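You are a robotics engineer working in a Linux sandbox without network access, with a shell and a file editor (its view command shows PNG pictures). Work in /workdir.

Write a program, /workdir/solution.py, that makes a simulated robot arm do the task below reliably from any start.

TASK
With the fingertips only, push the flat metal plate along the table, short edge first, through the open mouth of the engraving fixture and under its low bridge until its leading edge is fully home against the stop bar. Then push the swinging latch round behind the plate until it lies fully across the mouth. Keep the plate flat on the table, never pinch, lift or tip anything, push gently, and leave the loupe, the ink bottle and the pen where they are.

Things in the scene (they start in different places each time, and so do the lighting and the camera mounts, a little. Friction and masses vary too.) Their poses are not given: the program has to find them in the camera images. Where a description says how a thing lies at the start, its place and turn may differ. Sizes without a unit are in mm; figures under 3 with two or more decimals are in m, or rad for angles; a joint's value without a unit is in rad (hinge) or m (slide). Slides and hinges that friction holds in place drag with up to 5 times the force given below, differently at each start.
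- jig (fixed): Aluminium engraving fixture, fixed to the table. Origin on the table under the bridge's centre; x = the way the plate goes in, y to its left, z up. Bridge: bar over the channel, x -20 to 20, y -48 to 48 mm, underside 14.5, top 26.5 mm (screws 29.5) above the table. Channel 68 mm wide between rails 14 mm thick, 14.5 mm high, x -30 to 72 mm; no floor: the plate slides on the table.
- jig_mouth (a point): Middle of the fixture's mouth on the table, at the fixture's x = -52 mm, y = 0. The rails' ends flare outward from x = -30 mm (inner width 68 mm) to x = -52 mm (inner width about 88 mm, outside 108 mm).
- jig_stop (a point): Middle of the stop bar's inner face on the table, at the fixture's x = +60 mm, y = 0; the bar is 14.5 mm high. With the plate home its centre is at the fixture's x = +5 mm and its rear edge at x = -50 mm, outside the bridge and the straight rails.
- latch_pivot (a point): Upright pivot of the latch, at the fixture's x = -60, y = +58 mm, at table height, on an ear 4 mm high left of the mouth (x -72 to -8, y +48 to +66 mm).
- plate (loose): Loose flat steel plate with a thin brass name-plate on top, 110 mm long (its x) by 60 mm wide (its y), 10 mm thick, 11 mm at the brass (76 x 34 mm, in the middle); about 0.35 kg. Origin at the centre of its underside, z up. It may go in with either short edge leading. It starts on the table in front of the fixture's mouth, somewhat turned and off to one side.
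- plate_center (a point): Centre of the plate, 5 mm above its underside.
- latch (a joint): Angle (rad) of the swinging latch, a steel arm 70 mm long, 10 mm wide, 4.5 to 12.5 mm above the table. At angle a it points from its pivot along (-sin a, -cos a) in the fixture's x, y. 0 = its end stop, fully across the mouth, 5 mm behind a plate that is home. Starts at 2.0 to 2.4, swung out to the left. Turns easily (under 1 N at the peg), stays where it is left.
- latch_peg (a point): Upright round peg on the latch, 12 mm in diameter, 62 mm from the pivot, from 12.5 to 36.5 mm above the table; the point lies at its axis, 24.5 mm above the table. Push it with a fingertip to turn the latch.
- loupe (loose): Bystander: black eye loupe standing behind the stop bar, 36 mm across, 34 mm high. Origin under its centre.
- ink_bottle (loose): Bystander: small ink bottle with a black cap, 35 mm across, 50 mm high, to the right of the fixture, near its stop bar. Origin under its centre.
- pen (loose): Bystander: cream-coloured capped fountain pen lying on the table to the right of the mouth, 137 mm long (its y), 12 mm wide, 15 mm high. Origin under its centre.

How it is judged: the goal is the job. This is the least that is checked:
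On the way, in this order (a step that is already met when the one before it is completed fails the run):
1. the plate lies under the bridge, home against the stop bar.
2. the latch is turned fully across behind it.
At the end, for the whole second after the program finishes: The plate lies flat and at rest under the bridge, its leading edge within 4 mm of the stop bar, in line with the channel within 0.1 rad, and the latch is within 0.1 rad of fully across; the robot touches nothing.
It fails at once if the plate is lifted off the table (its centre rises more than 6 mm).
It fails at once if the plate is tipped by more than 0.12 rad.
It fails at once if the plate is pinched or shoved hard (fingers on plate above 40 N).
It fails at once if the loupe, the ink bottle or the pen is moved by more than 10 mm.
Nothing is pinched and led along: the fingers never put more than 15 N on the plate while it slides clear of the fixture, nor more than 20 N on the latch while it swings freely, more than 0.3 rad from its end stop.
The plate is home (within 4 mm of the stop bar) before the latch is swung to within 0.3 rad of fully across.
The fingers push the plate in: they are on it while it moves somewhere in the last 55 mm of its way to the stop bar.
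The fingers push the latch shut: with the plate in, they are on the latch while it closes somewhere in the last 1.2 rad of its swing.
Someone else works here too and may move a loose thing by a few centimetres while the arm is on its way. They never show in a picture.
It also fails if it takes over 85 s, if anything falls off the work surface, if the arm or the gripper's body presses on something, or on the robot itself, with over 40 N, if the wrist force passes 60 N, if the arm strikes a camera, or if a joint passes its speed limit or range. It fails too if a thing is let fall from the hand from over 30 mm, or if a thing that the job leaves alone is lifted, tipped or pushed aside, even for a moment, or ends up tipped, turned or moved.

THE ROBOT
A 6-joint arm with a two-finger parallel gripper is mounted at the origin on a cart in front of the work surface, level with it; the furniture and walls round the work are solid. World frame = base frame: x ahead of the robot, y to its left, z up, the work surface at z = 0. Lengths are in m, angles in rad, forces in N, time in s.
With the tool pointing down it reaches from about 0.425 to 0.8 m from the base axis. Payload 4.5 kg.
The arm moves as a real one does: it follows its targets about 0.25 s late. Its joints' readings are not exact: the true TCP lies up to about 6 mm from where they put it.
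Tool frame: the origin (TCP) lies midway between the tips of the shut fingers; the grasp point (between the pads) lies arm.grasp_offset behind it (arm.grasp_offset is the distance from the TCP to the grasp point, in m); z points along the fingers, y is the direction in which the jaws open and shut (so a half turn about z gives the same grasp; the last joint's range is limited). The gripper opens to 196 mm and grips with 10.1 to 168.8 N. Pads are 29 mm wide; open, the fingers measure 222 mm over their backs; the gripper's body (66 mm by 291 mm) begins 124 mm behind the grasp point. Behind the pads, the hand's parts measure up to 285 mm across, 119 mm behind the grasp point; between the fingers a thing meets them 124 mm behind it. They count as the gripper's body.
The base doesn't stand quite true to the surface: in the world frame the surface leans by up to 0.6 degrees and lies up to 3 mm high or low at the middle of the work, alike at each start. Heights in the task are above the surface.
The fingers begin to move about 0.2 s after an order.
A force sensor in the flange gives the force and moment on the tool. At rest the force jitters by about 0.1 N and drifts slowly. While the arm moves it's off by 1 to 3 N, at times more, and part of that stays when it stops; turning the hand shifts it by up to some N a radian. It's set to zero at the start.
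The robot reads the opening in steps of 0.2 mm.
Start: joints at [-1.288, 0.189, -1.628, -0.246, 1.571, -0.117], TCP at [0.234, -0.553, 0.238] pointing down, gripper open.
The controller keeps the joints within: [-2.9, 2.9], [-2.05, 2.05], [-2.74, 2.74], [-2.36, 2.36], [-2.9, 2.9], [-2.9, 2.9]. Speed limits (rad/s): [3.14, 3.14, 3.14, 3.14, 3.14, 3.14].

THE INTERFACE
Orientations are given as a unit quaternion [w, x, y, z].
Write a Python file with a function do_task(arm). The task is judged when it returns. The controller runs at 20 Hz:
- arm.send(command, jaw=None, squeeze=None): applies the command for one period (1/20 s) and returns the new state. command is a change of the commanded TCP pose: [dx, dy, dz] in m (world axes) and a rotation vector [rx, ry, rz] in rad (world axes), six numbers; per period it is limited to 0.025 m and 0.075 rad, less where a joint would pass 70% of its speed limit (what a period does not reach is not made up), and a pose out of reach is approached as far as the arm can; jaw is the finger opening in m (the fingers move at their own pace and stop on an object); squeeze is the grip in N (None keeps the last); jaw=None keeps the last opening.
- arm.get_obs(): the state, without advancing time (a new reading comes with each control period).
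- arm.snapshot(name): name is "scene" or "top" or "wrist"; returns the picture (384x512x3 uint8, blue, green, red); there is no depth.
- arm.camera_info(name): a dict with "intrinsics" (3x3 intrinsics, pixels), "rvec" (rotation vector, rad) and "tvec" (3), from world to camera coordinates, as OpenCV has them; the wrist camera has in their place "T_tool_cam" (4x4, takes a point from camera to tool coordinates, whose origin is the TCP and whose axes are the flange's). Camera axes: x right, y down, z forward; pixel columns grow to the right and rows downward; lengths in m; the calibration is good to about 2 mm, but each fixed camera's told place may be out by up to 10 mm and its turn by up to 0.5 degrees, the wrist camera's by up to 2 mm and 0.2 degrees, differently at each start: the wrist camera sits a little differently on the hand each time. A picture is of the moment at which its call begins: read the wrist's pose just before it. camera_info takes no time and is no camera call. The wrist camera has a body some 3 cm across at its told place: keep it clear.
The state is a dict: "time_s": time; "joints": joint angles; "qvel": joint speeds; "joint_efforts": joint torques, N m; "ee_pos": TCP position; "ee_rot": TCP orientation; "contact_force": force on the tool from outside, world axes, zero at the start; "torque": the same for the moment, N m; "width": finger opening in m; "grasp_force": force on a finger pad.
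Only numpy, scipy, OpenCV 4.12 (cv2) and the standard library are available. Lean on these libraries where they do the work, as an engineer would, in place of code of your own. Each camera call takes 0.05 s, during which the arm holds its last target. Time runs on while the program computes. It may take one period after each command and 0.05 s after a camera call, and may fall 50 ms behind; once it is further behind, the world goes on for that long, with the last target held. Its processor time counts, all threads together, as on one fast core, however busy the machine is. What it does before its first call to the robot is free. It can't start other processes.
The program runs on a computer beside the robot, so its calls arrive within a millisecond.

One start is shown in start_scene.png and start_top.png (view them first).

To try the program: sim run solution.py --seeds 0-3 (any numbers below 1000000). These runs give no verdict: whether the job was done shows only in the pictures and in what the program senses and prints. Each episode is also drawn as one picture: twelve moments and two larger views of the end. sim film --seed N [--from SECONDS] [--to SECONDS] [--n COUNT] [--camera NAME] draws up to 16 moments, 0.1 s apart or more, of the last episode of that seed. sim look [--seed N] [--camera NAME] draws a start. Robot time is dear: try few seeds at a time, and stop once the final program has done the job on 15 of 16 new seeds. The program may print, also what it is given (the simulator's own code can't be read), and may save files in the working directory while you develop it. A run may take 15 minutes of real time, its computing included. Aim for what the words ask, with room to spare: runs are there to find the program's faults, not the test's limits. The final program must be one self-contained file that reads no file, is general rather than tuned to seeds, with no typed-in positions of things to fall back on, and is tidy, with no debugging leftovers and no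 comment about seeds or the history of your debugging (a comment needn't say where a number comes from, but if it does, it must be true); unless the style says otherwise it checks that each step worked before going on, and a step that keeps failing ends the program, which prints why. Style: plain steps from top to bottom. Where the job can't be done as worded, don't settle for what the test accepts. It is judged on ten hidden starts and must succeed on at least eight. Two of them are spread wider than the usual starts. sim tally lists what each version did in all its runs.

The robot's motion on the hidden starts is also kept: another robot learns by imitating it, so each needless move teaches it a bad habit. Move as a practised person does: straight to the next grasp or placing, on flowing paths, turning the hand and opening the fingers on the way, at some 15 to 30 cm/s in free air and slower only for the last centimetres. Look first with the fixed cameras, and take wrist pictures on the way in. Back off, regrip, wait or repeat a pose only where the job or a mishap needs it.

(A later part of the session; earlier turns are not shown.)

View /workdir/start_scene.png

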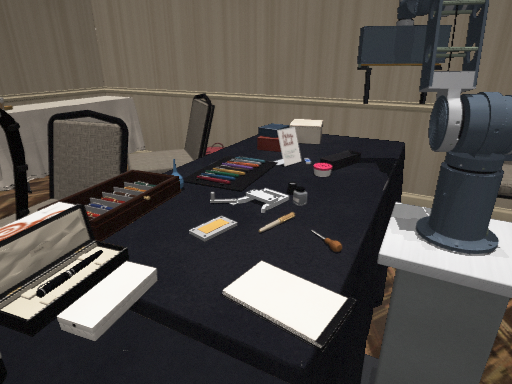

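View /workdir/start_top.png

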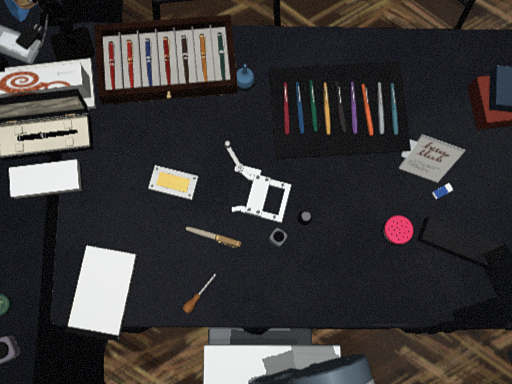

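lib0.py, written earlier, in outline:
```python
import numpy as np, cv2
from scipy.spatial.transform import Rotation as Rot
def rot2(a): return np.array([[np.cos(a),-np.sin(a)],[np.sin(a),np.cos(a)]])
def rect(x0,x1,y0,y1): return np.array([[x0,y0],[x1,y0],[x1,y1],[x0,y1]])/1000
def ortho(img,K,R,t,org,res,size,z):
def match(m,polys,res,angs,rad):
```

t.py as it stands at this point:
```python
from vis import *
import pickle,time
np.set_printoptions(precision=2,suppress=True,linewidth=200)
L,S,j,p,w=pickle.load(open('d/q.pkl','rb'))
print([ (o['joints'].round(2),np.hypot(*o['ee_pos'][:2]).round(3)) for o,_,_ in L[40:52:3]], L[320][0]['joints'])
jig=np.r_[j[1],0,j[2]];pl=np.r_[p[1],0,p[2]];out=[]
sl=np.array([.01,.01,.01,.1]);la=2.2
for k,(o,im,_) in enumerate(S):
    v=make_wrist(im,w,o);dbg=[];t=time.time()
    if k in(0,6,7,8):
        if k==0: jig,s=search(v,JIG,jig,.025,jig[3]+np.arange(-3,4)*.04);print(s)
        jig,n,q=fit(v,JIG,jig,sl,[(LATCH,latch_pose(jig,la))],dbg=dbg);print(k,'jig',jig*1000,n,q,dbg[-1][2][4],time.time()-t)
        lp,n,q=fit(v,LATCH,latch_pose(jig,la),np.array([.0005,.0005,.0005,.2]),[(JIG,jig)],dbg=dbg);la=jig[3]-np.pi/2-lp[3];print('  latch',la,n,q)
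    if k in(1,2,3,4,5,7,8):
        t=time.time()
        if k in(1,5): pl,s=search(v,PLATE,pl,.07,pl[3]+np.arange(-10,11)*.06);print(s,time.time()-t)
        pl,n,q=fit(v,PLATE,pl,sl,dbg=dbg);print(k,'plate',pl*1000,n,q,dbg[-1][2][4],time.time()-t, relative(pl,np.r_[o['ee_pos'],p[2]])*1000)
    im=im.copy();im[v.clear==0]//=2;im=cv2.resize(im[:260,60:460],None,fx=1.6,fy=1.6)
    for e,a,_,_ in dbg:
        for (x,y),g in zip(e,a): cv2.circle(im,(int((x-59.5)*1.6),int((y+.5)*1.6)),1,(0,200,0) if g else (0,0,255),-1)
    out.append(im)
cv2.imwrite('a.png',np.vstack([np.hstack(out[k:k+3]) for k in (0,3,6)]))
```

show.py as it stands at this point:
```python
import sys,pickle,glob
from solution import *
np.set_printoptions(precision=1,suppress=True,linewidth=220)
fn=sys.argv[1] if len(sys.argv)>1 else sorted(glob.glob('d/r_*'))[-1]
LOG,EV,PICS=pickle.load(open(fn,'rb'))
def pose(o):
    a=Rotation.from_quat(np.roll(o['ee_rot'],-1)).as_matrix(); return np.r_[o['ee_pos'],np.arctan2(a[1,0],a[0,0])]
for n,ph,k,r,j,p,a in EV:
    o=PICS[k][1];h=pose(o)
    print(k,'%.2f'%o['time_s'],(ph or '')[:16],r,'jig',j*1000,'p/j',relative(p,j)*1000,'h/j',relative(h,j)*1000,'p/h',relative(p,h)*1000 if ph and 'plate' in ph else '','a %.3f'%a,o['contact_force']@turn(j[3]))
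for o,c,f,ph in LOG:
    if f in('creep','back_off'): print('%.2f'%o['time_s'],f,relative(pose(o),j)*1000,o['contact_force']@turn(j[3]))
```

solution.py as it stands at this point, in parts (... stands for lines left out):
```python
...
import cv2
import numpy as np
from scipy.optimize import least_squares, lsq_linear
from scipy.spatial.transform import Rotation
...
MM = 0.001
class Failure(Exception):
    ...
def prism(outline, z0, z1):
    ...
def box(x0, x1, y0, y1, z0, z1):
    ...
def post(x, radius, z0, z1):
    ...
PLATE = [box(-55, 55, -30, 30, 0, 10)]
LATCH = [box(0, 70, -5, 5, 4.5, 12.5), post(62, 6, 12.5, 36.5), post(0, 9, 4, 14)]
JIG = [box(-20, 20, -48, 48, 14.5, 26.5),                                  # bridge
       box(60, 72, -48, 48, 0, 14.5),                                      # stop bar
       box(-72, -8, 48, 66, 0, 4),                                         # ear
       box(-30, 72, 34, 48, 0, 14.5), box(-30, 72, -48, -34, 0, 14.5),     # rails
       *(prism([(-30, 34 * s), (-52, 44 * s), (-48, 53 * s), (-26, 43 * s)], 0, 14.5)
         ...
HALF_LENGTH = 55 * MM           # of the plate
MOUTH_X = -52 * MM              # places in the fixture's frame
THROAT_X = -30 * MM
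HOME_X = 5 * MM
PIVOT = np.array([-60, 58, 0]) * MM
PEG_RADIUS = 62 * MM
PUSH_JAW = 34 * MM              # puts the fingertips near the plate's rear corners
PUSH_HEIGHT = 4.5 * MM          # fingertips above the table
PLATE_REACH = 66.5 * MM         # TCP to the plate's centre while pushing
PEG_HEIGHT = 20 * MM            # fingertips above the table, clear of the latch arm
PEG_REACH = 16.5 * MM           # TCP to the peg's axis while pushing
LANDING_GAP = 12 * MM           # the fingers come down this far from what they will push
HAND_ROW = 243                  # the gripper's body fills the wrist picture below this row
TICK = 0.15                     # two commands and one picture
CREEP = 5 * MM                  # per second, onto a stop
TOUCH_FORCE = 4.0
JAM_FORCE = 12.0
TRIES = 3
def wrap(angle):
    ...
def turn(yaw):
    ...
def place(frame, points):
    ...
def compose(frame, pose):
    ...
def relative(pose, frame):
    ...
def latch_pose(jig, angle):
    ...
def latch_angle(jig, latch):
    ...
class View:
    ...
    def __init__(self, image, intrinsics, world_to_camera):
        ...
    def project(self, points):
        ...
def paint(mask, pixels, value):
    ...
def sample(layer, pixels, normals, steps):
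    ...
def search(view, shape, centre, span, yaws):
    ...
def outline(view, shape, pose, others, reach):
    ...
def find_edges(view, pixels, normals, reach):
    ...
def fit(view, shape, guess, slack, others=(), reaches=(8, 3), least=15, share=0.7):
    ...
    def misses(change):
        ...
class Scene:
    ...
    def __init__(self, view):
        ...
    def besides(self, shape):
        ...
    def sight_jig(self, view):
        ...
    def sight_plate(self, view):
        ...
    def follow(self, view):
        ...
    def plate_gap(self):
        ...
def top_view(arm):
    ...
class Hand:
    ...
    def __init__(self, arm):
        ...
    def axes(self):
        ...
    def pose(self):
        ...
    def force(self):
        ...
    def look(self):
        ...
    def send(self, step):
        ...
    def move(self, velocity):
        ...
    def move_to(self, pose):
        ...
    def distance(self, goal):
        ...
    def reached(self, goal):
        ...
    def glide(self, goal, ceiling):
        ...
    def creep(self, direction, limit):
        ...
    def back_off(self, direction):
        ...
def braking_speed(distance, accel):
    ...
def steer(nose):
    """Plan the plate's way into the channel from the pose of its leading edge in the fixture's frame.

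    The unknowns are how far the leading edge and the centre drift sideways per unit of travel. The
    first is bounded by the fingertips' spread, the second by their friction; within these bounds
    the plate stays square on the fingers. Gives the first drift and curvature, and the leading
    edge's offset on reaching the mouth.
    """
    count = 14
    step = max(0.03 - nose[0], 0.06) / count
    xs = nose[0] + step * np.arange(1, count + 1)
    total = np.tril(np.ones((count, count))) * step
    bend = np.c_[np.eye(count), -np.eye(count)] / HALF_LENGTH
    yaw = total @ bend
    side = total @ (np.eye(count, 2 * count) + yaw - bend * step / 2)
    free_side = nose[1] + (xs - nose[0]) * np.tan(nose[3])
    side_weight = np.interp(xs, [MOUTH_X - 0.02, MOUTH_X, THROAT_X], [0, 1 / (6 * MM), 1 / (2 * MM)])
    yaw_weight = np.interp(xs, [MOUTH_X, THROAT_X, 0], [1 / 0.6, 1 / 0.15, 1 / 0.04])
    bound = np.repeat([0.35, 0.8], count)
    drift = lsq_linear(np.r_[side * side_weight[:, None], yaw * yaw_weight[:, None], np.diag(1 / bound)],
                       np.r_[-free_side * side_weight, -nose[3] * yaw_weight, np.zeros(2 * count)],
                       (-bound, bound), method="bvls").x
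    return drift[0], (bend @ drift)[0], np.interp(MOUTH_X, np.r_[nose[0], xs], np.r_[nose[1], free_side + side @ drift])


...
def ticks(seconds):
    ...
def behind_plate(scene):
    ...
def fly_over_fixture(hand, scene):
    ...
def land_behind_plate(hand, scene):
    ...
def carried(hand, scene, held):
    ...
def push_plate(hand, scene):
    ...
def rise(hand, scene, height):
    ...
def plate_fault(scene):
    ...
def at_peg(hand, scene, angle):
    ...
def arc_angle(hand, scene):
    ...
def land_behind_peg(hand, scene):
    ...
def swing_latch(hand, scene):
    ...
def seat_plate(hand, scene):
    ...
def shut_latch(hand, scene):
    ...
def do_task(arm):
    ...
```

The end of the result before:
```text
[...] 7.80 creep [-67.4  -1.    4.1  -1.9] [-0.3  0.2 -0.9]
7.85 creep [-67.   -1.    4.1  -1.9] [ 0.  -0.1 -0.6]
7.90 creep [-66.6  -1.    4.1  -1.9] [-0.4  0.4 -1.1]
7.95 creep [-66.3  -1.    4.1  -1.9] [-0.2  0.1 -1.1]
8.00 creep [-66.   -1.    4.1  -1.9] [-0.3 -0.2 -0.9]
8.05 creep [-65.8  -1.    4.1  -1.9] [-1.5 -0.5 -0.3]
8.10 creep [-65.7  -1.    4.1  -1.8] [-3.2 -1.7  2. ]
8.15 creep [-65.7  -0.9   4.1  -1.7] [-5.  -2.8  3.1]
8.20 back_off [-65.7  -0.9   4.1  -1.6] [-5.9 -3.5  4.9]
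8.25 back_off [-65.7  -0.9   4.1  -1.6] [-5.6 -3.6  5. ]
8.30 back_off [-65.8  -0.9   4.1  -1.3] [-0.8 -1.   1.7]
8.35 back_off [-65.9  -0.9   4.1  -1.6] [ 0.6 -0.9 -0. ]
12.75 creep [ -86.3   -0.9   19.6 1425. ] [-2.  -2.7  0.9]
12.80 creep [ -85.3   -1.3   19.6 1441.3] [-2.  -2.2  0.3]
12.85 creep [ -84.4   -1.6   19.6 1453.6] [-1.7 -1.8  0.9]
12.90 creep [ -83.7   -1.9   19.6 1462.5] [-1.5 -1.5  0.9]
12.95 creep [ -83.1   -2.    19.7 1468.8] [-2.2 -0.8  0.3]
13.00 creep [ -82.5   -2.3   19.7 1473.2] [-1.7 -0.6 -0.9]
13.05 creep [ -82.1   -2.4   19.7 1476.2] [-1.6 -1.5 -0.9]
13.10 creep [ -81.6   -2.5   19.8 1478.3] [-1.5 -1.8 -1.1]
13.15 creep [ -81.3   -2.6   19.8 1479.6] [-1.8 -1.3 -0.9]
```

```bash
cd /workdir; cat > t.py <<'E'
from solution import *
from lib0 import coarse, rot2, ortho
import pickle,glob
def run(x,y,th):
    nose=compose(np.array([x,y,0,th]),[.055,0,0,0]);worst=0;lat=1;pen=0
    while nose[0]<.06:
        d,k,m=steer(nose);t=.005
        nose=compose(nose,[t,t*(d+k*t/2),0,k*t])
        s=np.linspace(0,-.135,28)
        for sg in(1,-1):
            P=place(nose,np.c_[s,s*0+sg*.03,s*0])
            inn=P[:,0]>-.052
            if inn.any(): worst=max(worst,(sg*P[inn,1]-np.interp(P[inn,0],[-.052,-.03],[.044,.034])).max()+.004)
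            lat=min(lat,np.hypot(P[:,0]+.124,P[:,1]-.087).min()-.006)
            q=P[:,0]>-.17
            if q.any(): pen=min(pen,P[q,1].min())
    return worst*1000-4,lat*1000,pen*1000
for x in(-.15,-.18,-.21,-.24):
  print('x',x)
  for y in(-.07,-.05,-.03,.03,.05,.07):
    print('  y',y,' | '.join('%5.1f %3.0f %4.0f'%run(x,y,th) for th in(-.5,-.3,0,.3,.5)))
info=pickle.load(open(sorted(glob.glob('d/p*'))[0],'rb'))['top'][1]
T=[]
for i in range(1,41):
    im=cv2.imread('looks/look_%d.png'%i);j,p=coarse(im,info)
    o=ortho(im,info['intrinsics'],cv2.Rodrigues(info['rvec'])[0],info['tvec'],[.2,-.4],.002,(300,400),.01).max(2)
    yy,xx=np.nonzero(o>110);P=(np.c_[xx,yy]*.002+[.2,-.4]-j[1])@rot2(j[2])
    P=P[(P[:,1]<-.068)&(P[:,1]>-.145)&(P[:,0]>-.2)&(P[:,0]<-.03)]
    if len(P): T.append([*P[P[:,0].argmin()],P[:,1].max()])
print((np.array(T)*1000).round().T)
E
python3 t.py
```

```text
x -0.15
  y -0.07  74.5  54 -187 |  56.5  52 -176 |  31.2  51 -159 |  -1.2  51 -135 |  -3.8  51 -116
  y -0.05  50.7  52 -164 |  35.8  51 -151 |   8.7  51 -131 |  -3.9  51  -90 |  -3.9  51  -91
  y -0.03  30.7  51 -138 |  15.8  51 -123 |  -3.8  51  -79 |  -3.9  51  -65 |  -4.0  51  -66
  y 0.03  -4.0  30  -31 |  -3.9  27  -30 |  -3.8  15  -30 |  15.8  -5  -30 |  30.7  -4  -30
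  y 0.05  -3.9  11  -30 |  -3.9   7  -30 |   8.7  -5  -30 |  35.8  -4  -30 |  50.7  -5  -30
  y 0.07  -3.8  -5  -30 |  -1.2  -4  -30 |  31.2  -4  -30 |  56.5  -4  -30 |  74.5  -5  -30
x -0.18
  y -0.07  35.3  51 -187 |  10.9  51 -174 |  -3.9  51 -133 |  -3.9  51 -100 |  -3.9  51  -95
  y -0.05  14.9  51 -164 |  -2.8  51 -141 |  -3.9  51  -94 |  -3.9  51  -77 |  -4.0  51  -75
  y -0.03  -0.1  51 -127 |  -3.9  51  -91 |  -3.9  51  -66 |  -4.0  51  -56 |  -4.0  50  -54
  y 0.03  -4.0  42  -32 |  -4.0  35  -30 |  -3.9  22  -30 |  -3.9   6  -30 |  -0.1  -5  -30
  y 0.05  -4.0  24  -30 |  -3.9  17  -30 |  -3.9   3  -30 |  -2.8  -5  -30 |  14.9  -5  -30
  y 0.07  -3.9   7  -30 |  -3.9  -2  -30 |  -3.9  -5  -30 |  10.9  -5  -30 |  35.3  -4  -30
x -0.21
  y -0.07  -3.9  51 -165 |  -3.9  51 -131 |  -3.9  51 -104 |  -3.9  51  -88 |  -3.9  51  -79
  y -0.05  -3.9  51 -123 |  -3.9  51 -103 |  -3.9  51  -82 |  -4.0  51  -68 |  -4.0  51  -60
  y -0.03  -3.9  51  -92 |  -3.9  51  -78 |  -3.9  51  -60 |  -4.0  51  -48 |  -4.0  48  -40
  y 0.03  -4.0  51  -33 |  -4.0  43  -30 |  -3.9  27  -30 |  -3.9  11  -30 |  -3.9   0  -30
  y 0.05  -4.0  37  -30 |  -4.0  26  -30 |  -3.9  10  -30 |  -3.9  -5  -30 |  -3.9  -5  -30
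  y 0.07  -3.9  20  -30 |  -3.9  10  -30 |  -3.9  -3  -30 |  -3.9  -4  -30 |  -3.9  -5  -30
x -0.24
  y -0.07  -3.9  51 -125 |  -3.9  51 -112 |  -3.9  51  -94 |  -4.0  51  -78 |  -4.0  51  -65
  y -0.05  -3.9  51 -104 |  -3.9  51  -92 |  -3.9  51  -76 |  -4.0  51  -59 |  -4.0  51  -47
  y -0.03  -3.9  51  -85 |  -3.9  51  -74 |  -4.0  51  -58 |  -4.0  51  -40 |  -4.0  47  -30
  y 0.03  -4.0  51  -35 |  -4.0  47  -30 |  -4.0  32  -30 |  -3.9  18  -30 |  -3.9   9  -30
  y 0.05  -4.0  43  -30 |  -4.0  34  -30 |  -3.9  18  -30 |  -3.9   5  -30 |  -3.9  -3  -30
  y 0.07  -4.0  30  -30 |  -4.0  20  -30 |  -3.9   6  -30 |  -3.9  -5  -30 |  -3.9  -5  -30
[[-134. -145. -137. -155. -140. -148. -148. -142. -141. -144. -150. -147.
  -154. -137. -149. -138. -136. -151. -149. -151. -136. -149. -153. -158.
  -152. -141. -142. -142. -150. -134. -140. -155. -157. -134. -138. -187.
  -182. -141. -137. -148.]
 [-117. -123. -115. -109. -119. -120. -122. -127. -105. -105. -119. -112.
  -113. -111. -119. -114. -114. -112. -105. -122. -112. -120. -122. -112.
  -113. -127. -131. -118. -117. -118. -111. -108. -111. -118. -111. -144.
  -143. -115. -110. -119.]
 [-114. -105. -111. -106. -110. -115. -107. -121. -102. -103. -113. -107.
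  -108. -107. -111. -112. -113. -105. -104. -111. -110. -110. -116. -108.
  -112. -113. -114. -114. -114. -106. -107. -104. -104. -109. -106. -106.
  -112. -108. -109. -107.]]
```

```bash
cd /workdir; cat > mc.py <<'E'
import sys,re
src=open('solution.py').read()
if len(sys.argv)>1:
    src=src.replace("(-bound, bound)","(-bound*np.repeat([1,%s],count), bound*np.repeat([1,%s],count))"%(sys.argv[1],sys.argv[1]))
exec(src)
rng=np.random.default_rng(0)
def run(x,y,th,a,pen):
    nose=compose(np.array([x,y,0,th]),[.055,0,0,0]);worst=-1;lat=1;pd=1
    Lp=place(latch_pose(np.zeros(4),a),[[.07,0,0],[.062,0,0],[.04,0,0],[.02,0,0]])
    Pp=np.array([[pen[0]+i*.01,pen[1],0] for i in range(10)])
    def dist(P):
        q=(P-nose[:3])@turn(nose[3]); return np.hypot(np.maximum(np.abs(q[:,0]+.0675)-.0675,0),np.maximum(np.abs(q[:,1])-.03,0)).min()
    if min(dist(Lp),dist(Pp))<.008: return None
    while nose[0]<.0:
        d,k,m=steer(nose);t=.007
        nose=compose(nose,[t,t*(d+k*t/2),0,k*t]);s=np.linspace(0,-.135,28)
        for sg in(1,-1):
            P=place(nose,np.c_[s,s*0+sg*.03,s*0]);inn=P[:,0]>-.052
            if inn.any(): worst=max(worst,(sg*P[inn,1]-np.interp(P[inn,0],[-.052,-.03],[.044,.034])).max())
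        lat=min(lat,dist(Lp));pd=min(pd,dist(Pp))
    return worst>0,lat<.005,pd<.005
for w,dist in((1,0),(1.5,0),(1,1),(1.5,1)):
    R=[]
    while len(R)<300:
        u=rng.uniform(-1,1,4);ph=rng.uniform(0,6.28);r=rng.uniform(.02,.045)*dist
        o=run(-.21+.02*w*u[0]+r*np.cos(ph),.027*w*u[1]+r*np.sin(ph),.3*w*u[2]+.1*dist*u[3],rng.uniform(2,2.4),(rng.uniform(-.153,-.13),rng.uniform(-.127,-.105)))
        if o: R.append(o)
    print(w,dist,'mouth,latch,pen',np.mean(R,0).round(3))
E
python3 mc.py & python3 mc.py 1.6 > o2; wait; cat o2
```

```bash
cd /workdir; sim run dev.py --seeds 100-105 2>&1 | grep -v -e drawn -e printed
```

```text
1 0 mouth,latch,pen [0. 0. 0.]
1.5 0 mouth,latch,pen [0.    0.007 0.   ]
1 1 mouth,latch,pen [0.007 0.003 0.003]
1.5 1 mouth,latch,pen [0.013 0.02  0.01 ]
1 0 mouth,latch,pen [0. 0. 0.]
1.5 0 mouth,latch,pen [0.    0.003 0.   ]
1 1 mouth,latch,pen [0.003 0.003 0.003]
1.5 1 mouth,latch,pen [0.003 0.02  0.01 ]
```

```text
seed 100: ran (15.99 s, 0.24 s of it while the program computed)
  peaks (forces smoothed over 0.04 s; joint_speed as a share of its limit): {'wrist_N': 8.25, 'joint_speed': 0.36}
    Done: plate -0.2 mm from the stop bar, latch at -0.001 rad.
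    /workdir/d/r_218148_1831.pkl
    top rel [-188.4   -1.     0.   240. ] wrist rel [-187.9   -0.7   -4.1  246.9] jig [  481.8    75.4     8.  -1861.3]
    push_plate n 62 max jump 6.0 fz -2.4 2.2
    swing_latch n 60 max jump 7.5 fz -4.9 2.7
    j6 max 2.70 j3 min -2.27
seed 101: ran (16.94 s, 0.24 s of it while the program computed)
  peaks (forces smoothed over 0.04 s; joint_speed as a share of its limit): {'wrist_N': 7.46, 'joint_speed': 0.39}
    Done: plate -0.5 mm from the stop bar, latch at -0.006 rad.
    /workdir/d/r_218105_1833.pkl
    top rel [-218.5   20.1    0.  -120. ] wrist rel [-218.3   15.6   -9.8  -81.5] jig [  469.6    38.8    15.8 -1638.2]
    push_plate n 69 max jump 5.3 fz -2.2 0.6
    swing_latch n 65 max jump 7.2 fz -3.0 2.3
    j6 max 2.69 j3 min -2.38
seed 102: ran (16.46 s, 0.26 s of it while the program computed)
  peaks (forces smoothed over 0.04 s; joint_speed as a share of its limit): {'wrist_N': 7.31, 'joint_speed': 0.4}
    Done: plate -0.2 mm from the stop bar, latch at -0.006 rad.
    /workdir/d/r_218094_1832.pkl
    top rel [-204.4   -2.4    0.     0. ] wrist rel [-203.    -5.8   -1.3   40. ] jig [  481.6    -9.4     6.8 -1756.3]
    push_plate n 69 max jump 5.8 fz -2.0 0.8
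    swing_latch n 63 max jump 6.3 fz -4.2 2.5
    j6 max 2.69 j3 min -2.34
seed 103: ran (15.95 s, 0.25 s of it while the program computed)
  peaks (forces smoothed over 0.04 s; joint_speed as a share of its limit): {'wrist_N': 8.1, 'joint_speed': 0.34}
    Done: plate -0.7 mm from the stop bar, latch at -0.006 rad.
    /workdir/d/r_218103_1834.pkl
    top rel [-196.1  -16.7    0.    60. ] wrist rel [-197.9  -21.8   -5.2   96.3] jig [  492.8   -83.3     9.3 -1532.7]
    push_plate n 64 max jump 7.3 fz -1.4 5.9
    swing_latch n 62 max jump 5.9 fz -1.9 2.0
    j6 max 2.32 j3 min -2.39
seed 104: ran (16.47 s, 0.23 s of it while the program computed)
  peaks (forces smoothed over 0.04 s; joint_speed as a share of its limit): {'wrist_N': 9.11, 'joint_speed': 0.42}
    Done: plate -0.5 mm from the stop bar, latch at -0.005 rad.
    /workdir/d/r_218129_1863.pkl
    top rel [-214.6    9.1    0.   -60. ] wrist rel [-216.     6.9   -3.3  -50.9] jig [  450.3   -13.5     7.9 -1827.1]
    push_plate n 69 max jump 5.6 fz -1.3 0.3
    swing_latch n 63 max jump 7.9 fz -5.3 2.6
    j6 max 2.64 j3 min -2.43
seed 105: ran (16.23 s, 0.23 s of it while the program computed)
  peaks (forces smoothed over 0.04 s; joint_speed as a share of its limit): {'wrist_N': 7.49, 'joint_speed': 0.37}
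    Done: plate -0.4 mm from the stop bar, latch at -0.006 rad.
    /workdir/d/r_218176_1871.pkl
    top rel [-213.1  -16.8    0.     0. ] wrist rel [-214.3  -16.9   -4.7   22.9] jig [  481.7    -4.4    10.1 -1668.7]
    push_plate n 68 max jump 5.2 fz -1.9 0.9
    swing_latch n 60 max jump 7.2 fz -3.6 2.0
    j6 max 2.53 j3 min -2.36
6 run
```

```bash
cd /workdir; python3 show.py d/r_218105_1833.pkl | sed -n '14,54p' | cut -c1-190; cat > ov.py <<'E'
import sys,pickle
from solution import *
LOG,EV,PICS=pickle.load(open(sys.argv[1],'rb'))
class A:
    def __init__(s,k): s.k=k
    def get_obs(s): return PICS[s.k][1]
    def camera_info(s,n): return PICS[s.k][3]
    def snapshot(s,n): return cv2.cvtColor(np.vstack([cv2.imdecode(PICS[s.k][2],0),np.zeros((128,512),np.uint8)]),cv2.COLOR_GRAY2BGR)
def view(k): return Hand(A(k)).look()
if __name__=='__main__':
  out=[]
  for k in map(int,sys.argv[2:]):
    v=view(k);e=[e for e in EV if e[2]==k][-1];im=cv2.cvtColor(cv2.resize(np.uint8(v.grey[:250,60:460]),None,fx=1.6,fy=1.6),8)
    T=[(JIG,e[4]),(PLATE,e[5]),(LATCH,latch_pose(e[4],e[6]))]
    for sh,p in T:
        P,px,n=outline(v,sh,p,[t for t in T if t[0] is not sh],3)
        if not len(P): continue
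        ed,f=find_edges(v,px,n,3);ok=f&(np.linalg.norm(ed-px,axis=1)<1.2)
        for (x,y),g in zip(px,ok): cv2.circle(im,(int((x-59.5)*1.6),int((y+.5)*1.6)),1,(0,200,0) if g else (0,0,255),-1)
    out.append(im)
  cv2.imwrite('a.png',np.vstack([np.hstack(out[k:k+3]) for k in range(0,len(out),3)]))
E
python3 ov.py d/r_218105_1833.pkl 17 19 20 42 45 50 53 70 84
```

View /workdir/a.png

```text
13 2.06 fly_over_fixture False jig [  467.5    32.5     0.  -1621.6] p/j [-218.5   20.1    0.  -120. ] h/j [ 174.5  -91.1  200.9 -120.2] p/h  a 2.440 [-0.5  0.6 -0.7]
14 2.21 fly_over_fixture False jig [  467.5    32.5     0.  -1621.6] p/j [-218.5   20.1    0.  -120. ] h/j [ 133.9  -81.   200.7 -120.2] p/h  a 2.440 [0.6 1.4 1.4]
15 2.36 fly_over_fixture False jig [  467.5    32.5     0.  -1621.6] p/j [-218.5   20.1    0.  -120. ] h/j [  93.4  -70.9  200.4 -120.2] p/h  a 2.440 [ 1.5  1.2 -0.1]
16 2.51 fly_over_fixture False jig [  467.5    32.5     0.  -1621.6] p/j [-218.5   20.1    0.  -120. ] h/j [  53.1  -60.3  200.6 -120.2] p/h  a 2.440 [-0.   1.8 -0.7]
17 2.66 fly_over_fixture True jig [  471.     37.1     7.4 -1639. ] p/j [-214.    13.1   -7.4 -102.6] h/j [  18.4  -52.7  193.3 -102.8] p/h  a 2.440 [ 1.6  1.9 -0.2]
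18 2.81 fly_over_fixture True jig [  470.9    37.3     8.1 -1640.4] p/j [-213.8   12.9   -8.1 -101.1] h/j [ -21.9  -42.7  192.9 -101.4] p/h  a 2.440 [-0.5  1.5 -0.5]
19 2.96 fly_over_fixture True jig [  470.4    37.8     9.8 -1639.6] p/j [-213.3   13.6   -9.8 -102. ] h/j [ -62.1  -32.3  191.4 -102.2] p/h  a 2.440 [1.4 1.4 0.7]
20 3.11 fly_over_fixture True jig [  469.6    38.8    15.8 -1638.2] p/j [-212.3   14.9  -15.8 -103.4] h/j [-101.9  -21.2  185.3 -103.7] p/h  a 2.440 [-1.1  2.8  0.2]
21 3.26 land_behind_plat False jig [  469.6    38.8    15.8 -1638.2] p/j [-212.3   14.9  -15.8 -103.4] h/j [-142.8  -11.   178.8 -103.7] p/h [ -71.9   18.6 -194.6    0.3] a 2.440 [0.9 0.7 2.
22 3.41 land_behind_plat False jig [  469.6    38.8    15.8 -1638.2] p/j [-212.3   14.9  -15.8 -103.4] h/j [-183.4   -1.   165.  -103.7] p/h [ -30.4   12.8 -180.7    0.3] a 2.440 [ 1.3  1.4 
23 3.56 land_behind_plat True jig [  469.6    38.8    15.8 -1638.2] p/j [-218.9   16.7  -10.2  -80.8] h/j [-220.7    7.9  145.2 -103.6] p/h [   0.9    8.9 -155.4   22.8] a 2.440 [0.9 2.4 0.4
24 3.71 land_behind_plat True jig [  469.6    38.8    15.8 -1638.2] p/j [-218.6   16.3   -7.9  -80.8] h/j [-251.    14.9  121.2 -103. ] p/h [  32.1    4.8 -129.1   22.2] a 2.440 [-1.   1.   
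25 3.86 land_behind_plat True jig [  469.6    38.8    15.8 -1638.2] p/j [-218.7   16.1   -7.8  -80.5] h/j [-273.7   19.4   96.6  -93.9] p/h [  55.1    1.8 -104.4   13.4] a 2.440 [-1.9  2.5  
26 4.01 land_behind_plat True jig [  469.6    38.8    15.8 -1638.2] p/j [-218.6   15.9   -8.9  -80.6] h/j [-287.4   22.4   71.5  -86.4] p/h [ 69.1  -0.5 -80.4   5.8] a 2.440 [-2.8  2.  -0.5]
27 4.16 land_behind_plat True jig [  469.6    38.8    15.8 -1638.2] p/j [-218.6   15.8   -9.3  -82.4] h/j [-293.4   23.2   44.9  -82.9] p/h [ 75.1  -1.2 -54.3   0.4] a 2.440 [ 1.   3.7 -0.6]
28 4.31 land_behind_plat True jig [  469.6    38.8    15.8 -1638.2] p/j [-218.4   15.7   -9.6  -81.2] h/j [-295.4   23.1   22.   -81.7] p/h [ 77.4  -1.1 -31.7   0.5] a 2.440 [-2.2  2.6 -0.5]
29 4.46 land_behind_plat True jig [  469.6    38.8    15.8 -1638.2] p/j [-218.3   15.6   -9.8  -81.5] h/j [-296.    22.8    7.2  -82. ] p/h [ 78.   -0.8 -17.    0.4] a 2.440 [-0.5  2.4 -1.7]
30 4.61 push_plate (True, False) jig [  469.6    38.8     6.  -1638.2] p/j [-218.3   15.6   -0.   -81.3] h/j [-296.1   22.6    9.8  -81.9] p/h [78.1 -0.6 -9.8  0.5] a 2.440 [-1.   3.  -0.5]
31 4.76 push_plate (True, False) jig [  469.6    38.8     6.  -1638.2] p/j [-218.4   15.6   -0.   -81.4] h/j [-294.    21.9    6.8  -81.3] p/h [75.9 -0.1 -6.8 -0.1] a 2.440 [-1.2  2.3  0.4]
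32 4.91 push_plate (True, False) jig [  469.6    38.8     6.  -1638.2] p/j [-218.3   15.6   -0.   -81.3] h/j [-288.1   21.     4.6  -81.2] p/h [70.   0.3 -4.6 -0.1] a 2.440 [-1.9  2.9 -0.5]
33 5.06 push_plate (True, False) jig [  469.6    38.8     6.  -1638.2] p/j [-213.9   15.4    0.   -81.3] h/j [-280.2   20.6    4.6  -82.1] p/h [66.5  0.2 -4.6  0.8] a 2.440 [-1.8  2.7 -0.7]
34 5.21 push_plate (True, False) jig [  469.6    38.8     6.  -1638.2] p/j [-204.5   14.6    0.1  -82.3] h/j [-270.7   19.9    4.8  -83.2] p/h [66.4  0.3 -4.7  0.9] a 2.440 [-1.4  2.1 -0.5]
35 5.36 push_plate (True, False) jig [  469.6    38.8     6.  -1638.2] p/j [-194.4   13.7    0.   -83.2] h/j [-260.6   19.     5.   -84.2] p/h [66.4  0.3 -4.9  0.9] a 2.440 [-1.4  2.5 -0.6]
36 5.51 push_plate (True, False) jig [  469.6    38.8     6.  -1638.2] p/j [-184.1   12.5    0.   -83.8] h/j [-250.2   17.9    5.   -84.5] p/h [66.4  0.3 -5.   0.7] a 2.440 [-1.3  1.7 -2.2]
37 5.66 push_plate (True, False) jig [  469.6    38.8     6.  -1638.2] p/j [-173.7   11.4   -0.   -83.3] h/j [-239.8   16.7    5.1  -83.9] p/h [66.4  0.3 -5.1  0.6] a 2.440 [-2.4  1.8 -0.5]
38 5.81 push_plate (True, True) jig [  469.6    38.8     6.  -1638.2] p/j [-163.3   10.1   -0.   -81.6] h/j [-229.4   15.3    5.   -82. ] p/h [66.4  0.3 -5.1  0.4] a 2.394 [-2.5  2.3 -0.6]
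39 5.96 push_plate (True, True) jig [  469.6    38.8     6.  -1638.2] p/j [-152.9    8.8   -0.1  -78.4] h/j [-219.    13.8    5.   -78.8] p/h [66.4  0.3 -5.1  0.5] a 2.394 [-0.9 -0.1 -0.3]
40 6.11 push_plate (True, True) jig [  469.6    38.8     6.  -1638.2] p/j [-142.4    7.5   -0.1  -73.3] h/j [-208.6   12.1    5.   -74. ] p/h [66.4  0.3 -5.1  0.7] a 2.394 [-1.5  0.9  0.1]
41 6.26 push_plate (True, True) jig [  469.6    38.8     6.  -1638.2] p/j [-132.     6.1   -0.1  -66.7] h/j [-198.2   10.3    5.   -67.1] p/h [66.4  0.3 -5.1  0.4] a 2.395 [-2.7  1.  -0.5]
42 6.41 push_plate (True, True) jig [  469.6    38.8     6.  -1638.2] p/j [-121.6    4.7   -0.1  -57. ] h/j [-187.8    8.3    4.9  -57.5] p/h [66.4  0.3 -5.1  0.5] a 2.395 [-1.4  3.2 -0.2]
43 6.56 push_plate (True, True) jig [  469.6    38.8     6.  -1638.2] p/j [-111.1    3.3   -0.2  -43.9] h/j [-177.4    6.     4.9  -44.2] p/h [66.3  0.2 -5.1  0.3] a 2.396 [-1.2  2.5 -0.3]
44 6.71 push_plate (True, True) jig [  469.4    38.4     6.  -1638.8] p/j [-101.1    2.1   -0.2  -26.8] h/j [-167.4    3.6    4.9  -27.1] p/h [66.3  0.3 -5.1  0.4] a 2.395 [-3.1  2.7  0.2]
45 6.86 push_plate (True, True) jig [  469.2    38.5     6.  -1640.2] p/j [-90.6   1.2  -0.2 -10.8] h/j [-156.9    1.7    4.8  -11.2] p/h [66.4  0.3 -5.1  0.4] a 2.393 [-1.9  1.4  0.3]
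46 7.01 push_plate (True, True) jig [  469.1    38.5     6.2 -1640.7] p/j [-80.    0.8  -0.4  -2.6] h/j [-146.4    0.7    4.6   -3.3] p/h [66.4  0.3 -5.   0.7] a 2.392 [-3.   0.8 -0.5]
47 7.16 push_plate (True, True) jig [  469.1    38.5     6.3 -1640.5] p/j [-69.5   0.5  -0.5  -1.1] h/j [-135.9    0.4    4.5   -1.7] p/h [66.4  0.2 -5.   0.6] a 2.393 [-0.9  0.3 -0.2]
48 7.31 push_plate (True, True) jig [  469.1    38.3     6.5 -1640.4] p/j [-59.2   0.3  -0.7  -0.9] h/j [-125.6    0.1    4.3   -0.6] p/h [66.4  0.2 -5.  -0.3] a 2.391 [-2.6  0.6 -0.5]
49 7.46 push_plate (True, True) jig [  469.2    38.2     6.6 -1639.9] p/j [-48.8   0.2  -0.8  -1.1] h/j [-115.2    0.1    4.2   -0.8] p/h [66.4  0.2 -5.  -0.2] a 2.391 [-2.1  0.7 -2.1]
50 7.61 push_plate (True, True) jig [  469.2    38.1     6.6 -1639.5] p/j [-38.4   0.2  -0.9  -0.9] h/j [-104.8    0.     4.1   -0.9] p/h [66.4  0.2 -5.  -0. ] a 2.389 [-1.9  0.8  0.2]
51 7.76 push_plate (True, True) jig [  469.2    38.      6.7 -1639.6] p/j [-28.2   0.2  -0.9   0.5] h/j [-94.6  -0.    4.1  -0.3] p/h [66.4  0.2 -5.   0.8] a 2.389 [-1.4  1.9 -0.7]
52 7.91 push_plate (True, True) jig [  469.2    37.8     6.8 -1640.4] p/j [-19.    0.2  -1.    2. ] h/j [-85.3  -0.1   4.    0.7] p/h [66.4  0.3 -5.1  1.3] a 2.387 [-1.4  1.9 -0. ]
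53 8.06 push_plate (True, True) jig [  469.3    37.9     6.8 -1640.6] p/j [-11.1   0.1  -1.1   2.4] h/j [-77.5  -0.2   4.    0.9] p/h [66.4  0.3 -5.1  1.5] a 2.389 [-1.8  1.4 -0.2]
```

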